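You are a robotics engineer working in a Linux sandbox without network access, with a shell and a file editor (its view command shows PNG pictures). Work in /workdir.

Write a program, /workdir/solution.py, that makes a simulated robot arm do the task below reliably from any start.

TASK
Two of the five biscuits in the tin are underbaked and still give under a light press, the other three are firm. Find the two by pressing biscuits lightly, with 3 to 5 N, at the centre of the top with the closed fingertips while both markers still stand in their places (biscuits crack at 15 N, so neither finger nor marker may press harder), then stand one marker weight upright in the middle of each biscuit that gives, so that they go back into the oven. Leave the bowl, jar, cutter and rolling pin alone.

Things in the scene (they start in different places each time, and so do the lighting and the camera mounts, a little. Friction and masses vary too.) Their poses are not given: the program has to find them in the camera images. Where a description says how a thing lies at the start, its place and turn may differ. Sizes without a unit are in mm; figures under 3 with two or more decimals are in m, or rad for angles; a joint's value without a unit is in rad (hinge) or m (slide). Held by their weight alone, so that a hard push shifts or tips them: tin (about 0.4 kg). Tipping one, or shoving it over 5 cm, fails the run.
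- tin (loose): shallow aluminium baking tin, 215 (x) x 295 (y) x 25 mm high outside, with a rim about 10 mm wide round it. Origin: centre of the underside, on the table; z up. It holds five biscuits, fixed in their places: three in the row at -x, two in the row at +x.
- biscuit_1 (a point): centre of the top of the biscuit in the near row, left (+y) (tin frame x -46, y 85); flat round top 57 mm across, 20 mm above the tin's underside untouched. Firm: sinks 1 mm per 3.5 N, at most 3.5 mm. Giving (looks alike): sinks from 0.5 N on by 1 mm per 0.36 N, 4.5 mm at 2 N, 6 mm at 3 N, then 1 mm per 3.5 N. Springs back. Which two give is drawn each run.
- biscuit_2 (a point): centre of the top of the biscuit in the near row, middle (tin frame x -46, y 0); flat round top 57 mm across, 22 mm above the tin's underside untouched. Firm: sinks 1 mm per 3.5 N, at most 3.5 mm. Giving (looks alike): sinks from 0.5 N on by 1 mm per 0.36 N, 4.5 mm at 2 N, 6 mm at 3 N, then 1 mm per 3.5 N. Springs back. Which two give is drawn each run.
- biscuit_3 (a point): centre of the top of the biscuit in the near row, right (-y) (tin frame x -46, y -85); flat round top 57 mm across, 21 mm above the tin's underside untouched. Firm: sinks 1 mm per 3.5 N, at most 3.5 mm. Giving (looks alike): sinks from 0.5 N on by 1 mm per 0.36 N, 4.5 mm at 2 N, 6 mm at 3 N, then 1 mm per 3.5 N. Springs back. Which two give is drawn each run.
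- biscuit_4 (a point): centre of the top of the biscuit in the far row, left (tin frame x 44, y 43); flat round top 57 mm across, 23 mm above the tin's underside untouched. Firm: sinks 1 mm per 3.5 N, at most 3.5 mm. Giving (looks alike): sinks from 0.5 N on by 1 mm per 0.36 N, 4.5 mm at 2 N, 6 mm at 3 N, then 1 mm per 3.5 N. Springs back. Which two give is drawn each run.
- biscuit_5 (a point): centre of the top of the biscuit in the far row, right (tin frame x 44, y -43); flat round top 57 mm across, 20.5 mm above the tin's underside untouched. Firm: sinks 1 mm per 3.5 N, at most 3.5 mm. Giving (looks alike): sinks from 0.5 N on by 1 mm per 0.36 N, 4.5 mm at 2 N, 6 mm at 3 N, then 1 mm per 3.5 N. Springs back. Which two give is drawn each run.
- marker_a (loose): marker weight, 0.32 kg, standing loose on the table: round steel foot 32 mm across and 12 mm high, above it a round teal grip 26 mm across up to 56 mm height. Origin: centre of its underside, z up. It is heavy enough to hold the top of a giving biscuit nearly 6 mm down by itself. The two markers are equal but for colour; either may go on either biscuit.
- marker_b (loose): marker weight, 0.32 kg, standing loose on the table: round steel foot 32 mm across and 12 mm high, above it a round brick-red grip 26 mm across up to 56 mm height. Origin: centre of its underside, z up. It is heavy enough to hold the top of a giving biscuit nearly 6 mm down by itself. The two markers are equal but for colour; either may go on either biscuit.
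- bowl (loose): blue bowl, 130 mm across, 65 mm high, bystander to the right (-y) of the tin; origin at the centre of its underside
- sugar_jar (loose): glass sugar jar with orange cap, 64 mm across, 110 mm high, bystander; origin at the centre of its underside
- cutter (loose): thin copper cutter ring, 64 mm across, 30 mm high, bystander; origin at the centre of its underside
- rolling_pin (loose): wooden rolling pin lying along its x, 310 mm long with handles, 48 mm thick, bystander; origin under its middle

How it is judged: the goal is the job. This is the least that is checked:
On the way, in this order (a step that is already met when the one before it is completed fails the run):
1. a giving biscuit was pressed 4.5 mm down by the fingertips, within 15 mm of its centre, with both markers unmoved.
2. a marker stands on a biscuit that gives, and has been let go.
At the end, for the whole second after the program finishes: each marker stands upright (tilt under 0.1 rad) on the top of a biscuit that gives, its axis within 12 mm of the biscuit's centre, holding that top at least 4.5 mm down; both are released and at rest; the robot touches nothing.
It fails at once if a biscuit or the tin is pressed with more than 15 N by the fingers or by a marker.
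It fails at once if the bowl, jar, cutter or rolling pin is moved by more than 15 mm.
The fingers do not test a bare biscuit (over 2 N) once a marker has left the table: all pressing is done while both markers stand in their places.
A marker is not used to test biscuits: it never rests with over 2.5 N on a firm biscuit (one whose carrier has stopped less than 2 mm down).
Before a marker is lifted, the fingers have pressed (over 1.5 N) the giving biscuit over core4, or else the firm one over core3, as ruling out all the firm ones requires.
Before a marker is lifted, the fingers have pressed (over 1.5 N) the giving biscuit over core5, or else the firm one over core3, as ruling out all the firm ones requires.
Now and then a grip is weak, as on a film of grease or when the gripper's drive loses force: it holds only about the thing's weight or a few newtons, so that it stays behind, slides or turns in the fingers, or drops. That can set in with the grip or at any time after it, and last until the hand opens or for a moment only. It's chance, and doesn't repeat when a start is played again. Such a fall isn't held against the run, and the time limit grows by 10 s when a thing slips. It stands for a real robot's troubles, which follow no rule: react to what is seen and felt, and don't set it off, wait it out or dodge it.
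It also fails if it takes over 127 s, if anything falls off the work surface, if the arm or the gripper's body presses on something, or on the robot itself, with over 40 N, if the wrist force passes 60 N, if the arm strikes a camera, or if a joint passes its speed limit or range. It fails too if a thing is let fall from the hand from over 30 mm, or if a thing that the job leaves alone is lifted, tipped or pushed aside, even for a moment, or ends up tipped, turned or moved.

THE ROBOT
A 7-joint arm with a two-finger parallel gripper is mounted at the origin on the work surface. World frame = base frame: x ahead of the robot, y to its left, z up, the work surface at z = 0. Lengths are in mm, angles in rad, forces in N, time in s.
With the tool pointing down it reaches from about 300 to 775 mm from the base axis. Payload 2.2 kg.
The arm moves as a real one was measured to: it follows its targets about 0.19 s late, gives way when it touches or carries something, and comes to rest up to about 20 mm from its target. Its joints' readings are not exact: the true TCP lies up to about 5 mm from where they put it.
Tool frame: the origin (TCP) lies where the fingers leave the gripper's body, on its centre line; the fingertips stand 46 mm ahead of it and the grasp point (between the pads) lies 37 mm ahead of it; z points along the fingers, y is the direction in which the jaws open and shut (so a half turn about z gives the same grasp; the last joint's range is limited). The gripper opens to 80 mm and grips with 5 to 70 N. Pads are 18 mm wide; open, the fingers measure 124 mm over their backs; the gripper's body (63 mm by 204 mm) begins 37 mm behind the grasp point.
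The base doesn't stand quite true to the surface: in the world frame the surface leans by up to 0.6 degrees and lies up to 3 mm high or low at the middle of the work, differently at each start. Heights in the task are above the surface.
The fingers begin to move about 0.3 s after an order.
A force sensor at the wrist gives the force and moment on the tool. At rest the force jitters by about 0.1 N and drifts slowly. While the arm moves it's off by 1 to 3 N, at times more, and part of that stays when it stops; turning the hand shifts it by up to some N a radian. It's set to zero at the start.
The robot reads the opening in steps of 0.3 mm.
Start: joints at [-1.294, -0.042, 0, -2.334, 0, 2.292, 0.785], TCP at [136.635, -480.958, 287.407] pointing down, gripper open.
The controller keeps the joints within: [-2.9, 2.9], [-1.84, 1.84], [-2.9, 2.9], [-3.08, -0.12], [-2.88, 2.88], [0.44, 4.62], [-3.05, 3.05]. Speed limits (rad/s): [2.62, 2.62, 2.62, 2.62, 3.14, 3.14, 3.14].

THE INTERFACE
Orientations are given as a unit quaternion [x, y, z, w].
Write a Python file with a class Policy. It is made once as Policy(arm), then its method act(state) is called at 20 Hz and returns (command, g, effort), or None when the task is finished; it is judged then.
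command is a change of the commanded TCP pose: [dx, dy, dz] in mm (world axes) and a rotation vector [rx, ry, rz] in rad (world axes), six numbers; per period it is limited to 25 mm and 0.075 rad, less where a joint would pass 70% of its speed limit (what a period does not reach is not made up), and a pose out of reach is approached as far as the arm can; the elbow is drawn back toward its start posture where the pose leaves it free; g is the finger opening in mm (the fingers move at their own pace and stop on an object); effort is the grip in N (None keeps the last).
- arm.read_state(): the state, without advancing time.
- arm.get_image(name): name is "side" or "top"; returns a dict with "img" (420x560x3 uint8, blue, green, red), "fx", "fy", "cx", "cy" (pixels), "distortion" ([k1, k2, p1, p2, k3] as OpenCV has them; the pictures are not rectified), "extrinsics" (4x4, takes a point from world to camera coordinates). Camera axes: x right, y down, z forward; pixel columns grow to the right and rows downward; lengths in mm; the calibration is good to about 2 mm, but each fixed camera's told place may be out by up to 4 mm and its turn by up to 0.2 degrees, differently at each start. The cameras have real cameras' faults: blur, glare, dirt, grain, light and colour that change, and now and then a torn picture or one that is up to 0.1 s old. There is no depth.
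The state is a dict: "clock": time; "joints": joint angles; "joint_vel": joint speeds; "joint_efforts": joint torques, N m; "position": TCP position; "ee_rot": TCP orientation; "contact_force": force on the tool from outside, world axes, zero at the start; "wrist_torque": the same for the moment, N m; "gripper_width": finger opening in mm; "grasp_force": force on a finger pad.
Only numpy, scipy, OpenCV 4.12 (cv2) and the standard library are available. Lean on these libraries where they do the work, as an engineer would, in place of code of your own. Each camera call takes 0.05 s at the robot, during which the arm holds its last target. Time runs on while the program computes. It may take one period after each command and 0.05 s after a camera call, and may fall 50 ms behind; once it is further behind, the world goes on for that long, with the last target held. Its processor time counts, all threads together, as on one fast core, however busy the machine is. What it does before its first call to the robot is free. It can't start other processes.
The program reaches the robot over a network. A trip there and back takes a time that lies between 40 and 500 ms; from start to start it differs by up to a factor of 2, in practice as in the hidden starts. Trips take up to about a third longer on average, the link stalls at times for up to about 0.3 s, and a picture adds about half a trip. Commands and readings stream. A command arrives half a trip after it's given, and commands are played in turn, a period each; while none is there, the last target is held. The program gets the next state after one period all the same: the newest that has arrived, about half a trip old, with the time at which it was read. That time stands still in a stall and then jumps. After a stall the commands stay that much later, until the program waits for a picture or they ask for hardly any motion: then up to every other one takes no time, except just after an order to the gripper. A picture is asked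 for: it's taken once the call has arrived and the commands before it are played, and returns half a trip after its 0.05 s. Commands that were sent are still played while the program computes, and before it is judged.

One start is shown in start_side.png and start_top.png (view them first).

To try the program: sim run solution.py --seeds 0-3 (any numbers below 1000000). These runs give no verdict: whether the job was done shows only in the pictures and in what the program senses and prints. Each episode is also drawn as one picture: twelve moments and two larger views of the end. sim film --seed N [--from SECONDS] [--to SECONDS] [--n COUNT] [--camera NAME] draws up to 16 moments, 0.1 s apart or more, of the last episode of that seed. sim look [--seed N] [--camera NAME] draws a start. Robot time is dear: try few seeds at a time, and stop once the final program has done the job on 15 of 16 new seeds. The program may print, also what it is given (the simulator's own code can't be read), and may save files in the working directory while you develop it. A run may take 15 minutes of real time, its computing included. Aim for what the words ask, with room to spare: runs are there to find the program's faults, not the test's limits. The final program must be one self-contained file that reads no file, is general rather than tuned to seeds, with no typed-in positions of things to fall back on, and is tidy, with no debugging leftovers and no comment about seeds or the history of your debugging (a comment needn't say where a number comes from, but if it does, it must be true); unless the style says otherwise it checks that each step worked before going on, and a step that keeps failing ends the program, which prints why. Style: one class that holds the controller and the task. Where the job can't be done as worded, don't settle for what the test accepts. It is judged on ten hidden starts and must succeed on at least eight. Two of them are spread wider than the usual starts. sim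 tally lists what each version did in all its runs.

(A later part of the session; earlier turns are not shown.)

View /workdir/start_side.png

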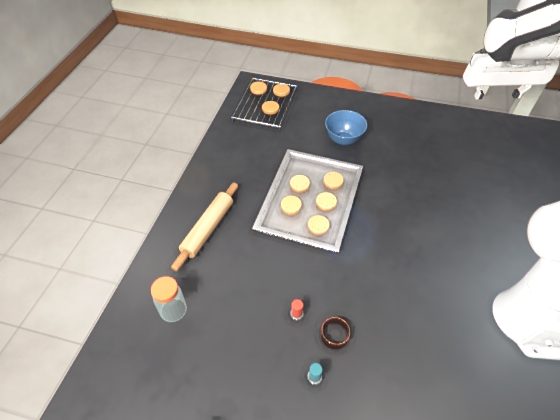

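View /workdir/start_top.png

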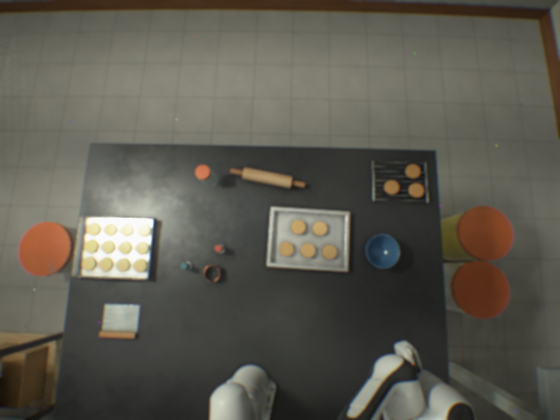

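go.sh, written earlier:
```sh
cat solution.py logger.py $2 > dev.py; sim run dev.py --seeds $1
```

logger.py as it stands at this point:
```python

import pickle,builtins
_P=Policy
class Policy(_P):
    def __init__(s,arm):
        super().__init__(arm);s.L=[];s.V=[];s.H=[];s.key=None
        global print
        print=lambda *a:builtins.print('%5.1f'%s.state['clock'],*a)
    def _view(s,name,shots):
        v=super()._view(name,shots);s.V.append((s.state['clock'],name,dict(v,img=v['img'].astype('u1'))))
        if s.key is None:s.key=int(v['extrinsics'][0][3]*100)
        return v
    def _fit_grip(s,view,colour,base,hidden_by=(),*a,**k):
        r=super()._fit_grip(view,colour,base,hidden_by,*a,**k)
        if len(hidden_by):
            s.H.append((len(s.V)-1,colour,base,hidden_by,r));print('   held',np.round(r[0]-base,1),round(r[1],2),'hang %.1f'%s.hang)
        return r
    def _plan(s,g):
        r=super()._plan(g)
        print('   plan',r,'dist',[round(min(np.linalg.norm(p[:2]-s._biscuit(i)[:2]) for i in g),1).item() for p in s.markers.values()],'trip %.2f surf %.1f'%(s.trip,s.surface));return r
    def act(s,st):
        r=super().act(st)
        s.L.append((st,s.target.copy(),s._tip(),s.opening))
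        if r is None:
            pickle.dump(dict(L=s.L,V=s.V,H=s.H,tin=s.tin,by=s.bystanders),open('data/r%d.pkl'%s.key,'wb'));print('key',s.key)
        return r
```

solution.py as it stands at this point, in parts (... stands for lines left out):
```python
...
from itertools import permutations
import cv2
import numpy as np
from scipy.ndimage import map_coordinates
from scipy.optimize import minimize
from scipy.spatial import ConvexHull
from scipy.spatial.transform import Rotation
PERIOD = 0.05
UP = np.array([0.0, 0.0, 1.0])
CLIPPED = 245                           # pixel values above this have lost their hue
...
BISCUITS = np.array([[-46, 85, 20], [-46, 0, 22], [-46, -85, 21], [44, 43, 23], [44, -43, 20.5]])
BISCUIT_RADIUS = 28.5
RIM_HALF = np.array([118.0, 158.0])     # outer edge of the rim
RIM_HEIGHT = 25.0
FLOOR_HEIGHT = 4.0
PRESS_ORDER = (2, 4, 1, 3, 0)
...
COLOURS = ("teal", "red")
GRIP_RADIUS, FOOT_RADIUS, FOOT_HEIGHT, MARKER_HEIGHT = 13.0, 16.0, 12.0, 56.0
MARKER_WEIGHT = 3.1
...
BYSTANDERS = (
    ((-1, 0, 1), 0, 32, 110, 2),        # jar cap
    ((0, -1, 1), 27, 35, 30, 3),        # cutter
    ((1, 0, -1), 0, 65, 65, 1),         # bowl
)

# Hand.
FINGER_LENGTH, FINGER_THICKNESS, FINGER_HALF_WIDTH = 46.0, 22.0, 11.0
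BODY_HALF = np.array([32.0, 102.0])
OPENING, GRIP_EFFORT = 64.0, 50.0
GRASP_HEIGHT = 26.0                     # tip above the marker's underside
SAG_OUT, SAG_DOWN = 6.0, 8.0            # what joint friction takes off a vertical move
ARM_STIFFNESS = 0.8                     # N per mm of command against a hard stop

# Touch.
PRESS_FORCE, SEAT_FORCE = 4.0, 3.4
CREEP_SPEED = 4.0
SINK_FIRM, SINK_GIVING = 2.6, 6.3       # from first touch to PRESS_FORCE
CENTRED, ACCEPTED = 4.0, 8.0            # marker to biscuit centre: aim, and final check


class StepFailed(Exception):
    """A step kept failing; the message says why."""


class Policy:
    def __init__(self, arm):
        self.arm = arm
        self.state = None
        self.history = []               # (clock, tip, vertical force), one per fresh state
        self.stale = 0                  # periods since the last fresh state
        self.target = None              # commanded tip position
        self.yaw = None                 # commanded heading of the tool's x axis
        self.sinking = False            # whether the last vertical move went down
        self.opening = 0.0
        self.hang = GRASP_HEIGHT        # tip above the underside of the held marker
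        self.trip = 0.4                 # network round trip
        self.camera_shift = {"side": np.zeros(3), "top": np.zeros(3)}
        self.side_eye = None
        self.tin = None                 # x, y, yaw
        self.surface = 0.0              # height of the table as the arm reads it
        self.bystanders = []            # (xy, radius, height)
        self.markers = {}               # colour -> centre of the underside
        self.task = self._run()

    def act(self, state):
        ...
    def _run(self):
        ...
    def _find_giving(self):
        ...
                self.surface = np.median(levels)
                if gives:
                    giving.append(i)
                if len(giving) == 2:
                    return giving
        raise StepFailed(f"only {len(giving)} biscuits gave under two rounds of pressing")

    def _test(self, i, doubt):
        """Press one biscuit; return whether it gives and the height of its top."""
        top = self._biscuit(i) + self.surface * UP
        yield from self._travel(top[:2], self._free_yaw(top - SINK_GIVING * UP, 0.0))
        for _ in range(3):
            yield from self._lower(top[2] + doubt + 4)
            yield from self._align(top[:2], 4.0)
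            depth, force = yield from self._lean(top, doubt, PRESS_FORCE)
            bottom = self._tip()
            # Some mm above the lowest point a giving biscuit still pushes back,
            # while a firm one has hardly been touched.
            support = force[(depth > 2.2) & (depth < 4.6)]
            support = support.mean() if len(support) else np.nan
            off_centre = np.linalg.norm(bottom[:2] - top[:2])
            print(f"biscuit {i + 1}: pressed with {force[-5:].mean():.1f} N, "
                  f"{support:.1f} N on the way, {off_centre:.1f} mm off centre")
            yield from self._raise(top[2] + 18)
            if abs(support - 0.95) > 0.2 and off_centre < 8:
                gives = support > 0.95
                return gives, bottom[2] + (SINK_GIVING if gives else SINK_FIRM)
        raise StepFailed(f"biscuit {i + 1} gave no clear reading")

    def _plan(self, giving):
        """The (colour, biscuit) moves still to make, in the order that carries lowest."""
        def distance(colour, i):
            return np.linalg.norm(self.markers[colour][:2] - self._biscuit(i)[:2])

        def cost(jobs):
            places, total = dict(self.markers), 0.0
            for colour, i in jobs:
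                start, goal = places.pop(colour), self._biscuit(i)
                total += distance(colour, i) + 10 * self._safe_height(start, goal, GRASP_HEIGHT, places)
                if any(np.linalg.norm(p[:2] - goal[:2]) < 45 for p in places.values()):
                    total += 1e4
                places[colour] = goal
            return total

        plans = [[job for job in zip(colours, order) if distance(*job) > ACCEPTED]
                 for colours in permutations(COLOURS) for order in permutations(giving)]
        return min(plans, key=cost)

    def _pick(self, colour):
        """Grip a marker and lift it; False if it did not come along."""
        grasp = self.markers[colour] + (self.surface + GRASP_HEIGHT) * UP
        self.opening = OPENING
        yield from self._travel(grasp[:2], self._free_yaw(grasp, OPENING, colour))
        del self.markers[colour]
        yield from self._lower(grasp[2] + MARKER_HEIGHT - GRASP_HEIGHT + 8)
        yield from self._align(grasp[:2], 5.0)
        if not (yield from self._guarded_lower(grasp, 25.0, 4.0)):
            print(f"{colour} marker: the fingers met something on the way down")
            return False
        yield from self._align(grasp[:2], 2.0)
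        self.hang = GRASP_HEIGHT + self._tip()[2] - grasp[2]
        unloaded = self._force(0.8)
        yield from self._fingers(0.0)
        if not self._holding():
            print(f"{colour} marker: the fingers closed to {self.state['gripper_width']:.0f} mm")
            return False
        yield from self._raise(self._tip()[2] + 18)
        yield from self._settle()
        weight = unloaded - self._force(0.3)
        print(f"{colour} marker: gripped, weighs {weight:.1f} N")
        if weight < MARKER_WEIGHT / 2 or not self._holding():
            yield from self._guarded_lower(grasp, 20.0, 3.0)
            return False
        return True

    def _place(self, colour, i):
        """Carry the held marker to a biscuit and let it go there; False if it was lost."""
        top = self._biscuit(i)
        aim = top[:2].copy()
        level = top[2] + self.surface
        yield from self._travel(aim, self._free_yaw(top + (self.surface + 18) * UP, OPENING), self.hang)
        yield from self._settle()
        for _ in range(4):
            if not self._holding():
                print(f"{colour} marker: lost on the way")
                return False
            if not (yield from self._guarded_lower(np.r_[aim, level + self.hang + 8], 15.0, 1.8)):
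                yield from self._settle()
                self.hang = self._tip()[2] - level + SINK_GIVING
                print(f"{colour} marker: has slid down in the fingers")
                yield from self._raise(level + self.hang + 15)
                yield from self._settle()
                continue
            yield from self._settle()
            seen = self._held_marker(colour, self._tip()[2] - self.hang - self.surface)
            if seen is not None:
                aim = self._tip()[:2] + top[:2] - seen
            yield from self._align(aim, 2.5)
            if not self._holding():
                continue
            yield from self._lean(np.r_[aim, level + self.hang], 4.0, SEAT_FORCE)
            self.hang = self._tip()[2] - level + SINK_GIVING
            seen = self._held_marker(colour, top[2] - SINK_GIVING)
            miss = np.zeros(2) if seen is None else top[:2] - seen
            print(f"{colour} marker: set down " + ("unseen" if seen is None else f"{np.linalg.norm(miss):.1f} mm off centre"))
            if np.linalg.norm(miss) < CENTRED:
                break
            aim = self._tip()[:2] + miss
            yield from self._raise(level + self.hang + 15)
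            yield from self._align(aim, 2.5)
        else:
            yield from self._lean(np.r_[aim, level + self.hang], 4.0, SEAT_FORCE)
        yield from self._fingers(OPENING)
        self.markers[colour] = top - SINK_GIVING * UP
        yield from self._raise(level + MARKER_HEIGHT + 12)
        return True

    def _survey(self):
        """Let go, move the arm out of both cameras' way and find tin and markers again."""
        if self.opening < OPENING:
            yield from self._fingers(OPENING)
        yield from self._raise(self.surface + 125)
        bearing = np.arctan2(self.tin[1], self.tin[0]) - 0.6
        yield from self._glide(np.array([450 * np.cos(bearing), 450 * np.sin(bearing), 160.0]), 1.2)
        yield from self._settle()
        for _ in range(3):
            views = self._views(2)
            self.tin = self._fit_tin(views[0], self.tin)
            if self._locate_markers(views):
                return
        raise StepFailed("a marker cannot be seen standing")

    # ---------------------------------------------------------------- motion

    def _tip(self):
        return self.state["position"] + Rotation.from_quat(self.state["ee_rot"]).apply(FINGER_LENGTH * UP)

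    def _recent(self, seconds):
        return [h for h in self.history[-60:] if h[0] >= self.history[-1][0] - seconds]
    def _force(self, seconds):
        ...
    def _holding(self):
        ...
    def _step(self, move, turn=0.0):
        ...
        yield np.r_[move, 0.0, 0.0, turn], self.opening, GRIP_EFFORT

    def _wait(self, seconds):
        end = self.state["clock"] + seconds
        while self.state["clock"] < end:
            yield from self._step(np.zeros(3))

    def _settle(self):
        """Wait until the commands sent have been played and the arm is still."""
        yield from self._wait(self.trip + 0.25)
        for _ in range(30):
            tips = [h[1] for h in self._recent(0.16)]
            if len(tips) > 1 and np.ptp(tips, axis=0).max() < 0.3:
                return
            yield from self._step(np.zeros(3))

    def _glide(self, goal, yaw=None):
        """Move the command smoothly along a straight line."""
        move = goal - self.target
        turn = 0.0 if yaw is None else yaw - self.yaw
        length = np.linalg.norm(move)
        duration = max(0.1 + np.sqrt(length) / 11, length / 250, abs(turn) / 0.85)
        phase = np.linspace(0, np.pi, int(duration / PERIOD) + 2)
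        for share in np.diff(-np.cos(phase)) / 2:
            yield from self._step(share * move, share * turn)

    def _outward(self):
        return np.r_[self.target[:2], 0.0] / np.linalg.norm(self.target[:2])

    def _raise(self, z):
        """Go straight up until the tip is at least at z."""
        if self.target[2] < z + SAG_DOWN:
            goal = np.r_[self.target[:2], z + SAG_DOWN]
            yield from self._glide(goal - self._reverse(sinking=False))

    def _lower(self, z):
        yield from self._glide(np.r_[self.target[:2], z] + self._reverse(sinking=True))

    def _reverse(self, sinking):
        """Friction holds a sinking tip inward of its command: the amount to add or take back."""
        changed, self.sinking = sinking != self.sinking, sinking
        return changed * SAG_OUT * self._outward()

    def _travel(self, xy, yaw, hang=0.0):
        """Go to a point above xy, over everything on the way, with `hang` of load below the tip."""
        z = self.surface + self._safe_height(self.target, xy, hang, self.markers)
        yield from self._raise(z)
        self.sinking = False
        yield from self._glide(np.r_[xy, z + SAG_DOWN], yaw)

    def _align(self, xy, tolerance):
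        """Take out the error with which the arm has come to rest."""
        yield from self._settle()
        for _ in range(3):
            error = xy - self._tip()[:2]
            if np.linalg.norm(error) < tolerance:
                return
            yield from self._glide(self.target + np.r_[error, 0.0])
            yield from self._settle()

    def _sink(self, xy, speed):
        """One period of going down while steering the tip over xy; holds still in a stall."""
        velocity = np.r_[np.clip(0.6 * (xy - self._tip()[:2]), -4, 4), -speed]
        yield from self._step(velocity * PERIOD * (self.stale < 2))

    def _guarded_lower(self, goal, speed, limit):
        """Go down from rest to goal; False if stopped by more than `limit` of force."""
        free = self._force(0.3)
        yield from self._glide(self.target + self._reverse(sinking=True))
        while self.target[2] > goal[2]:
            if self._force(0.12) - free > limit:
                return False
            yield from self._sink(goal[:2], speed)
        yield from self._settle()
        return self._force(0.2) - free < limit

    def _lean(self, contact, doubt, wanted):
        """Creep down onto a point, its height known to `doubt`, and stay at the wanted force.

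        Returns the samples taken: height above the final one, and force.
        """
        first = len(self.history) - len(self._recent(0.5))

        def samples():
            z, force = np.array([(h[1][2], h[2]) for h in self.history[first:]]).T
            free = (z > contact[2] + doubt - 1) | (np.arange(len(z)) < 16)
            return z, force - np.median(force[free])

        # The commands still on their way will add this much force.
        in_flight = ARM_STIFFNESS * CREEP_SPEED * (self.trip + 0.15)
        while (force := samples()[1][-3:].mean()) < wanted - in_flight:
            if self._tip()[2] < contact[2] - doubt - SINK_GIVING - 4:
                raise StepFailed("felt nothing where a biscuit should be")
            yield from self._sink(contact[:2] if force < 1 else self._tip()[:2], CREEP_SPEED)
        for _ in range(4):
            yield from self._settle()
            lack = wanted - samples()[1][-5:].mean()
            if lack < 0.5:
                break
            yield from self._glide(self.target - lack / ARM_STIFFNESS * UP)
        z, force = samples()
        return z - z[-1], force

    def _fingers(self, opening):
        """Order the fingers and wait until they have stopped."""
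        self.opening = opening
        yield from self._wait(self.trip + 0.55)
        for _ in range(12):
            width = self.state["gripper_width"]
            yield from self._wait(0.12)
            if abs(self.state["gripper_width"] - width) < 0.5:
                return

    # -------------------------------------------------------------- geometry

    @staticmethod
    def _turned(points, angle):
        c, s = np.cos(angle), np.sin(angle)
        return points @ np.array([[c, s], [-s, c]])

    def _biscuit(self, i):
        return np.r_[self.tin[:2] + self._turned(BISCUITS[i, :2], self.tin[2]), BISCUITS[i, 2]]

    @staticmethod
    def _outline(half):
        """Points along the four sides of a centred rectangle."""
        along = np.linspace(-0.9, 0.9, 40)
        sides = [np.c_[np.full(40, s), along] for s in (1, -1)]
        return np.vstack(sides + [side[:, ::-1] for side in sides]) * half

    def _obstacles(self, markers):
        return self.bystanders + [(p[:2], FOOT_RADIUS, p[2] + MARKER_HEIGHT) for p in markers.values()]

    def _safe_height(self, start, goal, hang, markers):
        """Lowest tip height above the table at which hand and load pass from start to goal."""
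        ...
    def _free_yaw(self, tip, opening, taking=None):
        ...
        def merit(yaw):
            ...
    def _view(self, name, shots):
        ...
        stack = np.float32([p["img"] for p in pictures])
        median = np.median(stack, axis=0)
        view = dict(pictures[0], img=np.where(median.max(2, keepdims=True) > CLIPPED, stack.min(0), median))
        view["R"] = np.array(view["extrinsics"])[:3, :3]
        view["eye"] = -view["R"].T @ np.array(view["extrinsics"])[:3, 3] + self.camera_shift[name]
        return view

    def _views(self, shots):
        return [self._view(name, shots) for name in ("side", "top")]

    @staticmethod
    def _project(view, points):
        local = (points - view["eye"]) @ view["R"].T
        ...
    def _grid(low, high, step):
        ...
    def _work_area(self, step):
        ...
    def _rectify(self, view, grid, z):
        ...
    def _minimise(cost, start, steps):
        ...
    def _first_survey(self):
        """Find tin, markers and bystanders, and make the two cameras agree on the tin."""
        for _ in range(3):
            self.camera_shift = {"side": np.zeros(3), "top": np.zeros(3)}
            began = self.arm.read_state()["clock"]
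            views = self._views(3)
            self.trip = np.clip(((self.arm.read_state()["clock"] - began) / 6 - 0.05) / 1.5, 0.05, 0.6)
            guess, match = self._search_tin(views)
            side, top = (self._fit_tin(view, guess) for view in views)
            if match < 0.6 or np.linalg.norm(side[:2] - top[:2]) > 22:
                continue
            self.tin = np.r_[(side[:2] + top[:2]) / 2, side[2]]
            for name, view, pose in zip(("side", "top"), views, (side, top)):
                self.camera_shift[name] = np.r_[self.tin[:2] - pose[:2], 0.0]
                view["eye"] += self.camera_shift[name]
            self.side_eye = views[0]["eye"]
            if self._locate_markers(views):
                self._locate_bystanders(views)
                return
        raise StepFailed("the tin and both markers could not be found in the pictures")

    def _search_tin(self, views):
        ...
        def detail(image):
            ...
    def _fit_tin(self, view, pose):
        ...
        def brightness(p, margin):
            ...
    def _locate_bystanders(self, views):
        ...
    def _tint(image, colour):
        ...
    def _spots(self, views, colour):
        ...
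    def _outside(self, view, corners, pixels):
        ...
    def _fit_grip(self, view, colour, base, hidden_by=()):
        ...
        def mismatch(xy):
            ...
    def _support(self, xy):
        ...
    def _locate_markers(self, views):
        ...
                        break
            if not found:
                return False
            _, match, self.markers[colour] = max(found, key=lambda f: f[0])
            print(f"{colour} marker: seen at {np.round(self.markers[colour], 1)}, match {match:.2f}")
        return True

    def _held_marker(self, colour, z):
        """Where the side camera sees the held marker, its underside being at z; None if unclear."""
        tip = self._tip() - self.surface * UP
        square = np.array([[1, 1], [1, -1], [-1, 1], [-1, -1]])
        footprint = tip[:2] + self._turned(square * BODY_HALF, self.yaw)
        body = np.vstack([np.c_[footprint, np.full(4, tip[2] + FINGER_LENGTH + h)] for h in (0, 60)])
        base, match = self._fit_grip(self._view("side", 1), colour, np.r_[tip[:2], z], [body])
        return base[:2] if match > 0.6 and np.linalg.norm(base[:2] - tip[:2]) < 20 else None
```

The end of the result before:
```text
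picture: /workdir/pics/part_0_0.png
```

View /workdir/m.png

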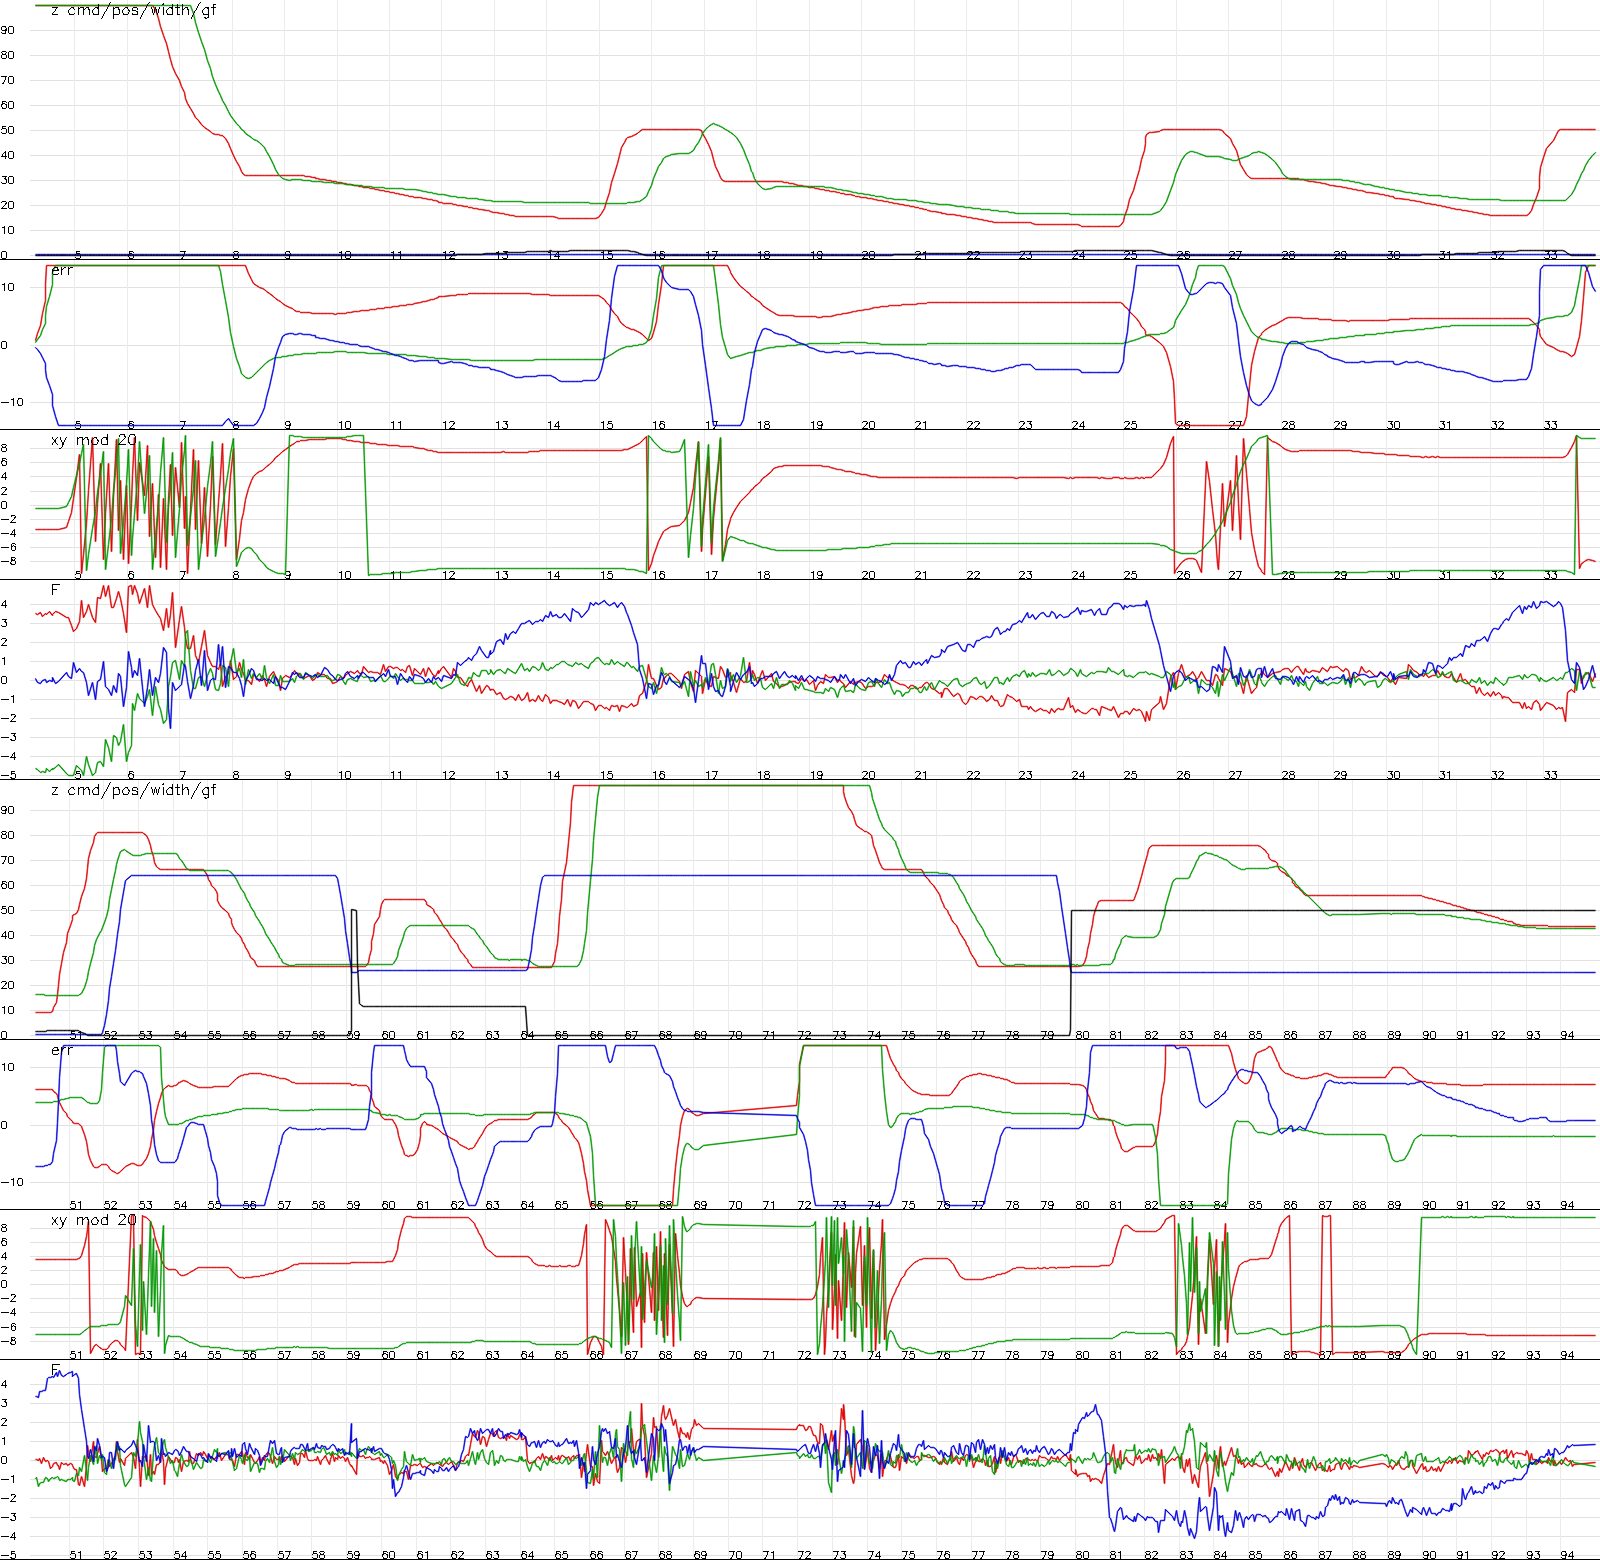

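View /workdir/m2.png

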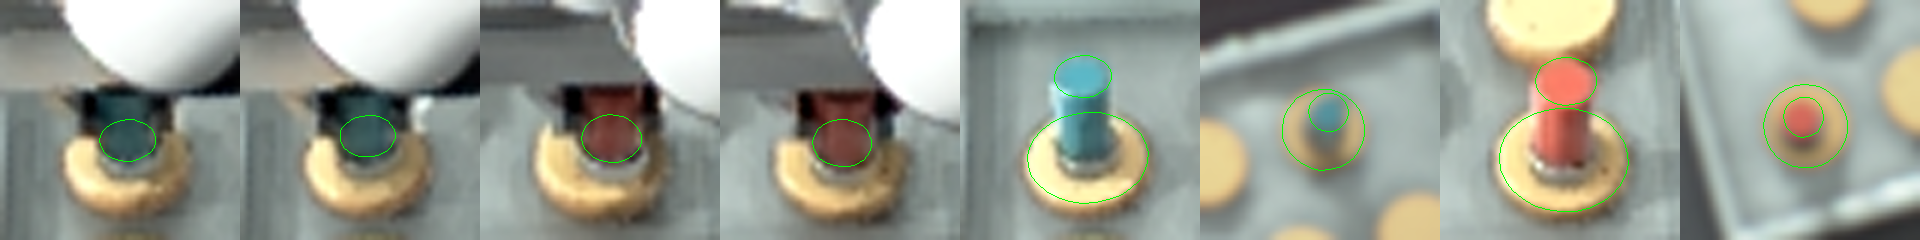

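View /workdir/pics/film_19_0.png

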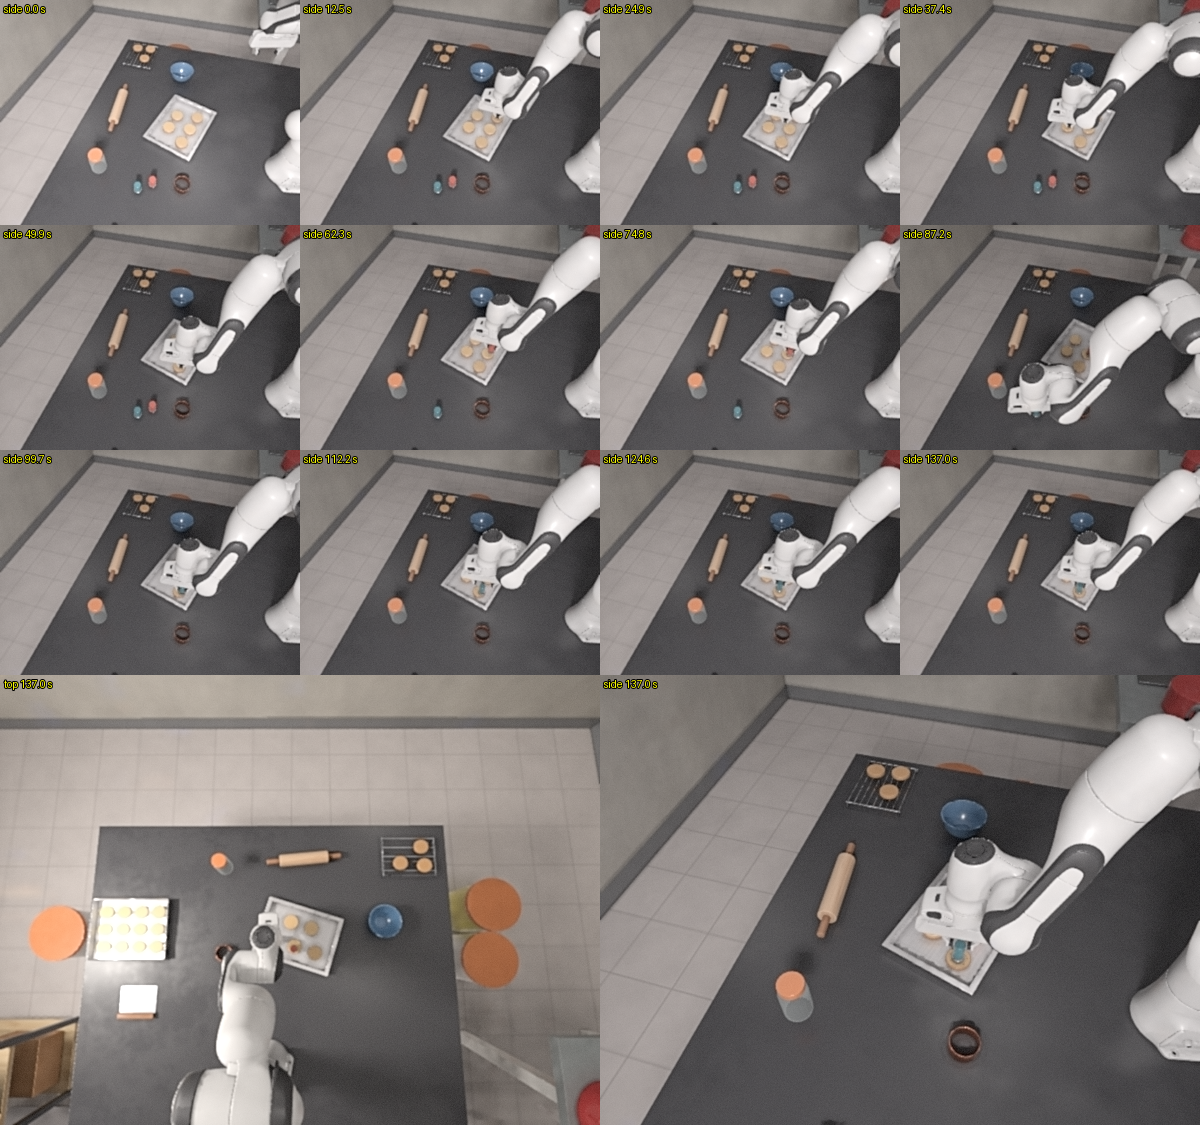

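```bash
cd /workdir; sim film --seed 2 --from 113 --to 115 --n 2
```

View /workdir/pics/part_0_0.png

```text
picture: /workdir/pics/part_1_2.png
```

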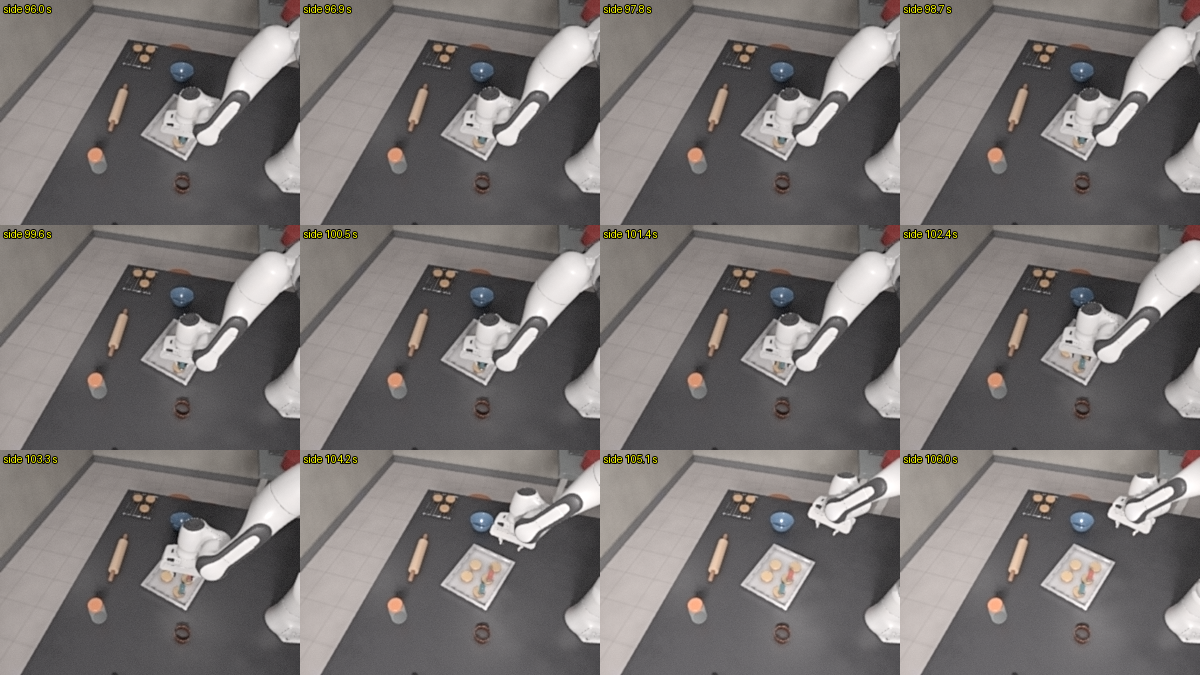

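```bash
cd /workdir; sim tally; python3 - <<'E'
import pickle
from solution import *
d=pickle.load(open('data/r57588.pkl','rb'));p=Policy(None)
for t,n,v in d['V']:
    v=dict(v,img=v['img'].astype('f4'));print(round(t),n,np.round(p._fit_tin(v,d['tin'])*[1,1,57.3],1))
E
sim film --seed 0 --from 0 --to 105.5 --n 2 --camera top; sim film --seed 0 --from 0 --to 105.5 --n 2 --camera side; python3 -c "
import cv2,glob
for f in sorted(glob.glob('pics/part*')):print(f,cv2.imread(f).shape)"
```

```text
version 1, grab.py: 2 runs, on seeds 0-1; peak wrist force 0 N, highest fall 0 mm, largest shift of a thing to be left alone 0 mm
version 2, grab.py: 12 runs, on seeds 2-13; peak wrist force 0 N, highest fall 0 mm, largest shift of a thing to be left alone 0 mm
version 3, exp1.py: 2 runs, on seeds 0-1; peak wrist force 6 N, highest fall 0 mm, largest shift of a thing to be left alone 14 mm
version 4, dev.py: 3 runs, on seeds 0-2; peak wrist force 6 N, highest fall 0 mm, largest shift of a thing to be left alone 12 mm
The program as it stands hasn't run.
0 side [ 631.1 -155.5   15.4]
0 top [ 631.1 -155.5   15.2]
69 side [ 636.9 -156.3   15.2]
69 top [ 637.2 -156.2   15.1]
88 side [ 637.  -156.3   15.2]
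94 side [ 637.  -156.3   15.2]
113 side [ 636.9 -156.3   15.1]
120 side [ 636.9 -156.4   15.1]
125 side [ 636.9 -156.3   15.2]
125 top [ 637.3 -156.2   15.1]
picture: /workdir/pics/part_2_0.png
picture: /workdir/pics/part_3_0.png
pics/part_0_0.png (675, 1200, 3)
pics/part_1_2.png (450, 1200, 3)
pics/part_2_0.png (450, 1200, 3)
pics/part_3_0.png (450, 1200, 3)
```

```bash
cd /workdir; python3 - <<'E'
s=open('solution.py').read()
def rep(a,b):
    global s
    assert s.count(a)==1,a
    s=s.replace(a,b)
def between(a,b,new):
    global s
    i=s.index(a);j=s.index(b,i);s=s[:i]+new+s[j:]
between("SAG_OUT, SAG_DOWN","class StepFailed",'''
# Arm. Joint friction and load keep the tip off its command; these are command minus tip.
SINKING_OUTWARD, RISING_OUTWARD, RISING_UP, LOADED_UP = 6.5, -5.0, 9.0, 5.0
ARM_STIFFNESS = 0.6                     # N per mm of command against a biscuit
PRESS_INWARD = 0.6                      # mm per N that keep a press from shoving the tin outward

# Touch.
PRESS_FORCE, SEAT_FORCE = 4.0, 3.5
CREEP_SPEED = 5.0
SINK_FIRM, SINK_GIVING = 2.6, 6.3       # from first touch to PRESS_FORCE
GIVING_SUPPORT = 0.85                   # see Policy._test

# Marker to biscuit centre: good enough to let go, worth another try, and required.
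CENTRED, RETRY, REQUIRED = 5.0, 8.0, 12.0
LAST_RETRY = 105.0                      # s; a later one would not finish in time


''')
rep("        self.sinking = False            # whether the last vertical move went down\n","        self.played = 0.0               # clock at which the last glide will have shown in the state\n        self.in_contact = False         # whether the hand has come to rest on its way down\n")
between("    def _test(self","    def _plan",'''    def _test(self, i, doubt):
        """Press one biscuit, its height known to `doubt`; return whether it gives and its top."""
        top = self._biscuit(i) + self.surface * UP
        for _ in range(3):
            yield from self._travel(top[:2], self._free_yaw(top - SINK_GIVING * UP, 0.0))
            yield from self._lower(top + (doubt + 5) * UP)
            height, force = yield from self._lean(top, doubt, PRESS_FORCE)
            bottom = self._tip()
            # Some mm above the lowest point a giving biscuit still pushes back,
            # while a firm one has hardly been touched.
            support = force[(height > 2.2) & (height < 4.6)]
            support = support.mean() if len(support) else np.nan
            pressed, off_centre = force[-5:].mean(), np.linalg.norm(bottom[:2] - top[:2])
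            print(f"biscuit {i + 1}: pressed with {pressed:.1f} N, "
                  f"{support:.1f} N on the way, {off_centre:.1f} mm off centre")
            if pressed > 3 and abs(support - GIVING_SUPPORT) > 0.2 and off_centre < 7:
                gives = support > GIVING_SUPPORT
                return gives, bottom[2] + (SINK_GIVING if gives else SINK_FIRM)
        raise StepFailed(f"biscuit {i + 1} gave no clear reading")

''')
rep('''        plans = [[job for job in zip(colours, order) if distance(*job) > ACCEPTED]''','''        limit = RETRY if self.state["clock"] < LAST_RETRY else REQUIRED
        plans = [[job for job in zip(colours, order) if distance(*job) > limit]''')
between("    def _pick(self","    # ---------------------------------------------------------------- motion",'''    def _pick(self, colour):
        """Grip a marker and lift it; False if it did not come along."""
        grasp = self.markers[colour] + (self.surface + GRASP_HEIGHT) * UP
        self.opening = OPENING
        yield from self._travel(grasp[:2], self._free_yaw(grasp, OPENING, colour))
        del self.markers[colour]
        yield from self._lower(grasp + (MARKER_HEIGHT - GRASP_HEIGHT + 6) * UP)
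        for _ in range(3):
            if not (yield from self._descend(grasp, 25.0, 4.0)):
                print(f"{colour} marker: the fingers met something on the way down")
                return False
            yield from self._align(grasp[:2])
            self.hang = GRASP_HEIGHT + self._tip()[2] - grasp[2]
            unloaded = self._force(1.2)
            yield from self._close()
            if not self._holding():
                print(f"{colour} marker: the fingers closed to {self.state['gripper_width']:.0f} mm")
                return False
            yield from self._raise(self._tip()[2] + 10 + LOADED_UP)
            yield from self._settle()
            weight, squeeze = unloaded - self._force(0.3), self.state["grasp_force"]
            print(f"{colour} marker: {weight:.1f} N of weight felt, {squeeze:.0f} N on the pads")
            if self._holding() and weight > 0.7 * MARKER_WEIGHT and squeeze > GRIP_EFFORT / 2:
                return True
            yield from self._lower(np.r_[grasp[:2], self._tip()[2]])
            yield from self._descend(grasp, 15.0, 2.5)
            yield from self._open()
        return False

    def _place(self, colour, i):
        """Carry the held marker to a biscuit and let it go there; False if it was lost."""
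        top = self._biscuit(i)
        aim, level = top[:2], top[2] + self.surface
        yaw = self._free_yaw(np.r_[aim, level + self.hang - SINK_GIVING], OPENING)
        yield from self._travel(aim, yaw, self.hang + LOADED_UP)
        for tries_left in (2, 1, 0):
            yield from self._lower(np.r_[aim, self.target[2]])
            hovering = yield from self._descend(np.r_[aim, level + self.hang + LOADED_UP + 6], 18.0, 2.2)
            if hovering and self._holding():
                miss = self._held_miss(colour, i, self._tip()[2] - self.hang - self.surface)
                if miss is not None:
                    aim = self._tip()[:2] + miss
                    yield from self._glide(self.target + np.r_[miss, 0.0])
                yield from self._lean(np.r_[aim, level + self.hang], 3.0, SEAT_FORCE)
            if not self._holding():
                print(f"{colour} marker: lost from the fingers")
                return False
            self.hang = self._tip()[2] - level + SINK_GIVING
            miss = self._held_miss(colour, i, top[2] - SINK_GIVING)
            print(f"{colour} marker: set down " + ("unseen" if miss is None else f"{np.linalg.norm(miss):.1f} mm off centre"))
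            if miss is None or np.linalg.norm(miss) < CENTRED or not tries_left:
                break
            aim = self._tip()[:2] + miss
            yield from self._raise(level + self.hang + LOADED_UP + 8)
        yield from self._open()
        self.markers[colour] = self._biscuit(i) - SINK_GIVING * UP
        return True

    def _survey(self):
        """Let go, move the arm out of both cameras' way and find tin and markers again."""
        yield from self._open()
        yield from self._raise(self.surface + 110)
        bearing = np.arctan2(self.tin[1], self.tin[0]) - 0.55
        yield from self._glide(np.array([470 * np.cos(bearing), 470 * np.sin(bearing), 150.0]), 1.2)
        yield from self._wait(0.2)
        for shots in (1, 3, 3):
            views = [self._view("side", shots), self._view("top", 1)]
            self.tin = self._fit_tin(views[0], self.tin)
            if self._locate_markers(views):
                return
        raise StepFailed("a marker cannot be seen standing")

''')
between("    def _settle(self","    # -------------------------------------------------------------- geometry",'''    def _settle(self):
        """Wait until the commands sent have been played and the arm is still."""
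        yield from self._wait(self.trip + 0.3)
        for _ in range(20):
            tips = [h[1] for h in self._recent(0.12)]
            if len(tips) > 1 and np.ptp(tips, axis=0).max() < 0.4:
                return
            yield from self._step(np.zeros(3))

    def _glide(self, goal, yaw=None):
        """Move the command smoothly along a straight line."""
        move = goal - self.target
        turn = 0.0 if yaw is None else yaw - self.yaw
        length = np.linalg.norm(move)
        duration = max(np.sqrt(length) / 12, length / 280, abs(turn) / 0.92)
        phase = np.linspace(0, np.pi, int(duration / PERIOD) + 2)
        for share in np.diff(-np.cos(phase)) / 2:
            yield from self._step(share * move, share * turn)
        self.played = self.state["clock"] + self.trip + 0.45

    def _outward(self):
        return np.r_[self.target[:2], 0.0] / np.linalg.norm(self.target[:2])

    def _raise(self, z):
        """Go straight up until the tip is at least at z."""
        if self.at_bottom:
            # Take up the joints' friction first, so that the tip leaves without a sideways drag.
            self.at_bottom = False
            lag, outward = self.target - self._tip(), self._outward()
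            yield from self._glide(self.target + (RISING_OUTWARD - lag @ outward) * outward + (RISING_UP - lag[2]) * UP)
        if self.target[2] < z + RISING_UP:
            yield from self._glide(np.r_[self.target[:2], z + RISING_UP])

    def _lower(self, goal):
        """Glide to a point from which the tip will go on downward."""
        yield from self._glide(goal + SINKING_OUTWARD * self._outward())

    def _travel(self, xy, yaw, hang=0.0):
        """Go to a point above xy, over everything on the way, with `hang` of load below the tip."""
        z = self.surface + self._safe_height(self.target, xy, hang, self.markers)
        yield from self._raise(z)
        yield from self._glide(np.r_[xy, z + RISING_UP], yaw)

    def _align(self, xy):
        """Take out the error with which the arm has come to rest."""
        for _ in range(3):
            error = xy - self._tip()[:2]
            if np.linalg.norm(error) < 2.5:
                return
            yield from self._glide(self.target + np.r_[error, 0.0])
            yield from self._settle()

    def _sink(self, xy, speed, extra=0.0):
        """One period of going down while steering the tip over xy; holds still in a stall."""
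        error = (xy - self._tip()[:2]) * (self.state["clock"] > self.played)
        velocity = np.r_[np.clip(0.7 * error, -4, 4), -speed]
        yield from self._step(velocity * PERIOD * (self.stale < 2) + extra)

    def _descend(self, goal, speed, limit):
        """Go down to goal and come to rest; False if held up by about `limit` of force."""
        free = np.median([h[2] for h in self._recent(0.8)])
        self.at_bottom = True
        while True:
            while self.target[2] > goal[2] and self._force(0.12) - free < limit:
                yield from self._sink(goal[:2], speed)
            yield from self._settle()
            if self._force(0.12) - free > 0.8 * limit:
                return False
            if self.target[2] <= goal[2]:
                return True

    def _lean(self, contact, doubt, wanted):
        """Creep down onto a point, its height known to `doubt`, and stay at the wanted force.

        Returns the samples taken: height above the final one, and force.
        """
        first = len(self.history) - len(self._recent(0.3))

        def samples():
            z, force = np.array([(h[1][2], h[2]) for h in self.history[first:]]).T
            free = (z > contact[2] + doubt - 1) | (np.arange(len(z)) < 12)
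            return z, force - np.median(force[free])

        def within_reach():
            return self._tip()[2] > contact[2] - doubt - SINK_GIVING - 3

        # The commands still on their way will add the rest of the force.
        stop_at = max(wanted - ARM_STIFFNESS * CREEP_SPEED * (self.trip + 0.12), 1.8)
        drawn_in = 0.0
        self.at_bottom = True
        for _ in range(5):
            while (force := samples()[1][-3:].mean()) < stop_at and within_reach():
                touching = force > 0.8 and self._tip()[2] < contact[2] + doubt
                draw = touching * min(0.12, PRESS_INWARD * wanted - drawn_in)
                drawn_in += draw
                yield from self._sink(self._tip()[:2] if touching else contact[:2], CREEP_SPEED, -draw * self._outward())
            yield from self._settle()
            force = samples()[1][-5:].mean()
            if force > wanted - 0.7 or not within_reach():
                break
            if force > stop_at - 0.3:
                yield from self._glide(self.target - (wanted - force) / ARM_STIFFNESS * UP)
                yield from self._wait(0.1)
        z, force = samples()
        return z - z[-1], force

    def _until(self, condition, seconds):
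        end = self.state["clock"] + seconds
        while not condition() and self.state["clock"] < end:
            yield from self._step(np.zeros(3))

    def _open(self):
        self.opening = OPENING
        yield from self._until(lambda: self.state["gripper_width"] > OPENING - 15, 3.0)
        if self.state["gripper_width"] <= OPENING - 15:
            raise StepFailed("the fingers do not open")

    def _close(self):
        self.opening = 0.0
        yield from self._until(lambda: self.state["gripper_width"] < 2 * GRIP_RADIUS + 2, 2.0)
        yield from self._wait(0.15)

''')
s=s.replace("self.in_contact = False         # whether the hand has come to rest on its way down","self.at_bottom = False          # whether the hand rests at the end of a way down")
rep('''        for _ in range(3):
            self.camera_shift =''','''        for shots in (2, 3, 3):
            self.camera_shift =''')
rep('''views = self._views(3)
            self.trip = np.clip(((self.arm.read_state()["clock"] - began) / 6 - 0.05) / 1.5, 0.05, 0.6)''','''views = [self._view(name, shots) for name in ("side", "top")]
            per_picture = (self.arm.read_state()["clock"] - began) / (2 * shots)
            self.trip = np.clip((per_picture - 0.05) / 1.5, 0.05, 0.6)''')
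between("    def _views(self","    @staticmethod\n    def _project","")
i=s.index("    def _held_marker")
s=s[:i]+'''    def _held_miss(self, colour, i, z):
        """From the held marker, its underside at z, to biscuit i in the side picture; None if unclear."""
        view = self._view("side", 1)
        tin = self._fit_tin(view, self.tin)
        if np.linalg.norm(tin[:2] - self.tin[:2]) < 12 and abs(tin[2] - self.tin[2]) < 0.05:
            self.tin = tin
        tip = self._tip() - self.surface * UP
        square = np.array([[1, 1], [1, -1], [-1, 1], [-1, -1]])
        footprint = tip[:2] + self._turned(square * BODY_HALF, self.yaw)
        body = np.vstack([np.c_[footprint, np.full(4, tip[2] + FINGER_LENGTH + h)] for h in (0, 60)])
        base, match = self._fit_grip(view, colour, np.r_[tip[:2], z], [body])
        if match < 0.6 or np.linalg.norm(base[:2] - tip[:2]) > 20:
            return None
        return self._biscuit(i)[:2] - base[:2]
'''
open('solution.py','w').write(s)
s=open('logger.py').read()
rep("if r is None:","if r is None or (st['clock']>124 and len(s.L)%60==0):")
rep("        if s.key is None:","        if s.key is not None and s.tin is not None and name=='side':\n            if not hasattr(s,'t0'):s.t0=s.tin.copy()\n            print('   tin moved',np.round((s._fit_tin(v,s.tin)-s.t0)*[1,1,57],1))\n        if s.key is None:")
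open('logger.py','w').write(s)
E
time bash go.sh 0-2
```

```text
seed 0: ran (121.97 s, 1.43 s of it while the program computed)
  peaks (forces smoothed over 0.04 s; joint_speed as a share of its limit): {'wrist_N': 5.19, 'joint_speed': 0.3}
  printed:
      0.1 teal marker: seen at [572.6 243.6   0. ], match 0.99
      0.1 red marker: seen at [522.2 206.    0. ], match 0.99
     11.0 biscuit 3: pressed with 4.6 N, 0.3 N on the way, 0.7 mm off centre
     17.2 biscuit 5: pressed with 4.3 N, 0.0 N on the way, 0.2 mm off centre
     24.4 biscuit 2: pressed with 4.2 N, 1.4 N on the way, 1.2 mm off centre
     30.8 biscuit 4: pressed with 4.3 N, 0.4 N on the way, 0.4 mm off centre
     37.9 biscuit 1: pressed with 4.7 N, 1.5 N on the way, 1.1 mm off centre
     37.9    plan [('red', 1), ('teal', 0)] dist [290.0, 235.5] trip 0.37 surf 3.9
     45.7 red marker: 3.6 N of weight felt, 50 N on the pads
     50.0    tin moved [11.3  0.4 -3.9]
     50.0    held [-0.6  3.1  0. ] 0.98 hang 26.4
     55.4    tin moved [11.4  0.4 -3.9]
     55.4    held [-1.3  2.8  0. ] 0.98 hang 25.0
     55.4 red marker: set down 0.4 mm off centre
     65.3 teal marker: 3.2 N of weight felt, 50 N on the pads
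     69.7    tin moved [11.1  0.3 -3.9]
     69.7    held [-2.2 -0.9  0. ] 0.97 hang 25.7
     75.2    tin moved [11.2  0.4 -3.9]
     75.2    held [-2.  -0.6  0. ] 0.98 hang 24.2
     75.2 teal marker: set down 0.6 mm off centre
     79.8    tin moved [11.5  0.5 -3.7]
     79.8 teal marker: seen at [443.3 -13.8  13.7], match 0.95
     79.8 red marker: seen at [418.3 -96.7  15.7], match 0.98
     79.8    plan [('teal', 0), ('red', 1)] dist [12.8, 17.1] trip 0.37 surf 3.9
     89.0 teal marker: 3.3 N of weight felt, 50 N on the pads
     92.1    tin moved [11.2  0.5 -4. ]
     92.1    held [-1.  -0.7  0. ] 0.98 hang 27.1
     97.5    tin moved [11.2  0.5 -3.9]
     97.5    held [-1.3 -0.2  0. ] 0.96 hang 27.2
     97.5 teal marker: set down 0.8 mm off centre
    106.4 red marker: 3.4 N of weight felt, 50 N on the pads
    109.5    tin moved [11.3  0.5 -3.9]
    109.5    held [-0.6 -0.5  0. ] 0.98 hang 27.3
    114.5    tin moved [11.5  0.4 -3.8]
    114.5    held [-0.6 -0.6  0. ] 0.98 hang 27.7
    114.5 red marker: set down 0.6 mm off centre
    118.7    tin moved [11.5  0.5 -3.7]
    118.7 teal marker: seen at [461.5 -13.   13.7], match 0.96
    118.7 red marker: seen at [431.1 -94.   15.7], match 0.98
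    118.7    plan [] dist [1.6, 0.4] trip 0.37 surf 3.9
    118.7 Done: markers stand on biscuits [2, 1]
    118.7 key 56503
seed 1: ran (82.25 s, 1.03 s of it while the program computed)
  peaks (forces smoothed over 0.04 s; joint_speed as a share of its limit): {'wrist_N': 4.99, 'joint_speed': 0.37}
  printed:
      0.1 teal marker: seen at [563.1  92.    0. ], match 0.94
      0.1 red marker: seen at [417.8 203.5   0. ], match 0.97
     11.4 biscuit 3: pressed with 4.0 N, 0.1 N on the way, 1.5 mm off centre
     18.6 biscuit 5: pressed with 4.3 N, 1.8 N on the way, 1.2 mm off centre
     24.8 biscuit 2: pressed with 4.1 N, 0.3 N on the way, 2.3 mm off centre
     30.8 biscuit 4: pressed with 3.4 N, -0.0 N on the way, 0.6 mm off centre
     37.9 biscuit 1: pressed with 4.0 N, 1.4 N on the way, 1.9 mm off centre
     37.9    plan [('teal', 4), ('red', 0)] dist [177.8, 324.2] trip 0.37 surf 2.0
     45.8 teal marker: 3.7 N of weight felt, 50 N on the pads
     50.1    tin moved [0.1 0.2 0.1]
     50.1    held [-2.7  4.8  0. ] 0.75 hang 26.2
     55.0    tin moved [0.  0.1 0. ]
     55.0    held [-1.2  1.8  0. ] 0.71 hang 27.0
     55.0 teal marker: set down 3.0 mm off centre
     65.0 red marker: 2.8 N of weight felt, 50 N on the pads
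     69.4    tin moved [-0.   0.1  0.1]
     69.4    held [-0.4  4.3  0. ] 0.95 hang 27.1
     74.9    tin moved [-0.1  0.1  0.1]
     74.9    held [-1.2  4.1  0. ] 0.96 hang 27.1
     74.9 red marker: set down 0.8 mm off centre
     79.2    tin moved [0.  0.2 0. ]
     79.2 teal marker: seen at [ 688.  -188.    14.2], match 0.81
     79.2 red marker: seen at [563.3 -87.1  13.7], match 0.96
     79.2    plan [] dist [4.3, 1.7] trip 0.37 surf 2.0
     79.2 Done: markers stand on biscuits [5, 1]
     79.2 key 57588
seed 2: ran (101.29 s, 1.38 s of it while the program computed)
  peaks (forces smoothed over 0.04 s; joint_speed as a share of its limit): {'wrist_N': 5.71, 'joint_speed': 0.34}
  printed:
      0.2 teal marker: seen at [562.3 259.1   0. ], match 0.98
      0.2 red marker: seen at [520.7 192.6   0. ], match 0.99
     11.2 biscuit 3: pressed with 5.0 N, 0.2 N on the way, 0.2 mm off centre
     18.0 biscuit 5: pressed with 4.3 N, 1.7 N on the way, 0.9 mm off centre
     24.1 biscuit 2: pressed with 4.8 N, 0.3 N on the way, 1.7 mm off centre
     30.3 biscuit 4: pressed with 4.6 N, 0.1 N on the way, 0.7 mm off centre
     37.3 biscuit 1: pressed with 4.7 N, 1.6 N on the way, 1.7 mm off centre
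     37.3    plan [('red', 0), ('teal', 4)] dist [424.2, 348.5] trip 0.24 surf -0.5
     45.3 red marker: 3.7 N of weight felt, 50 N on the pads
     49.7    tin moved [10.4  1.3 -5.4]
     49.7    held [5.1 3.6 0. ] 0.98 hang 26.3
     55.1    tin moved [10.9  1.1 -5.1]
     55.1    held [5.  4.6 0. ] 0.98 hang 23.8
     55.1 red marker: set down 0.9 mm off centre
     64.2 teal marker: 3.4 N of weight felt, 50 N on the pads
     69.6    tin moved [11.7  1.  -4.8]
     69.6    held [6.5 2.3 0. ] 0.96 hang 25.8
     74.7    tin moved [11.6  0.9 -4.8]
     74.7    held [5.6 4.4 0. ] 0.96 hang 22.5
     74.7 teal marker: set down 1.2 mm off centre
     78.6    tin moved [11.5  1.3 -4.9]
     78.6 teal marker: seen at [ 485.7 -286.1   14.2], match 0.95
     78.6 red marker: seen at [ 429.3 -142.    13.7], match 0.97
     78.6    plan [('red', 0)] dist [19.3, 7.9] trip 0.24 surf -0.5
     86.5 red marker: 3.4 N of weight felt, 50 N on the pads
     89.6    tin moved [11.2  0.7 -5. ]
     89.6    held [5.1 1.5 0. ] 0.98 hang 26.9
     94.4    tin moved [11.   1.  -5.1]
     94.4    held [5.3 0.6 0. ] 0.95 hang 27.0
     94.4 red marker: set down 2.1 mm off centre
     98.7    tin moved [11.5  1.3 -4.9]
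     98.7 teal marker: seen at [ 485.7 -286.1   14.2], match 0.95
     98.7 red marker: seen at [ 448.8 -141.1   13.7], match 0.97
     98.7    plan [] dist [7.9, 0.6] trip 0.24 surf -0.5
     98.7 Done: markers stand on biscuits [5, 1]
     98.7 key 57622
seed 0 drawn, picture: /workdir/pics/film_22_0.png
seed 1 drawn, picture: /workdir/pics/film_22_1.png
seed 2 drawn, picture: /workdir/pics/film_22_2.png
3 run

real	2m36.379s
user	0m0.030s
sys	0m0.012s
```

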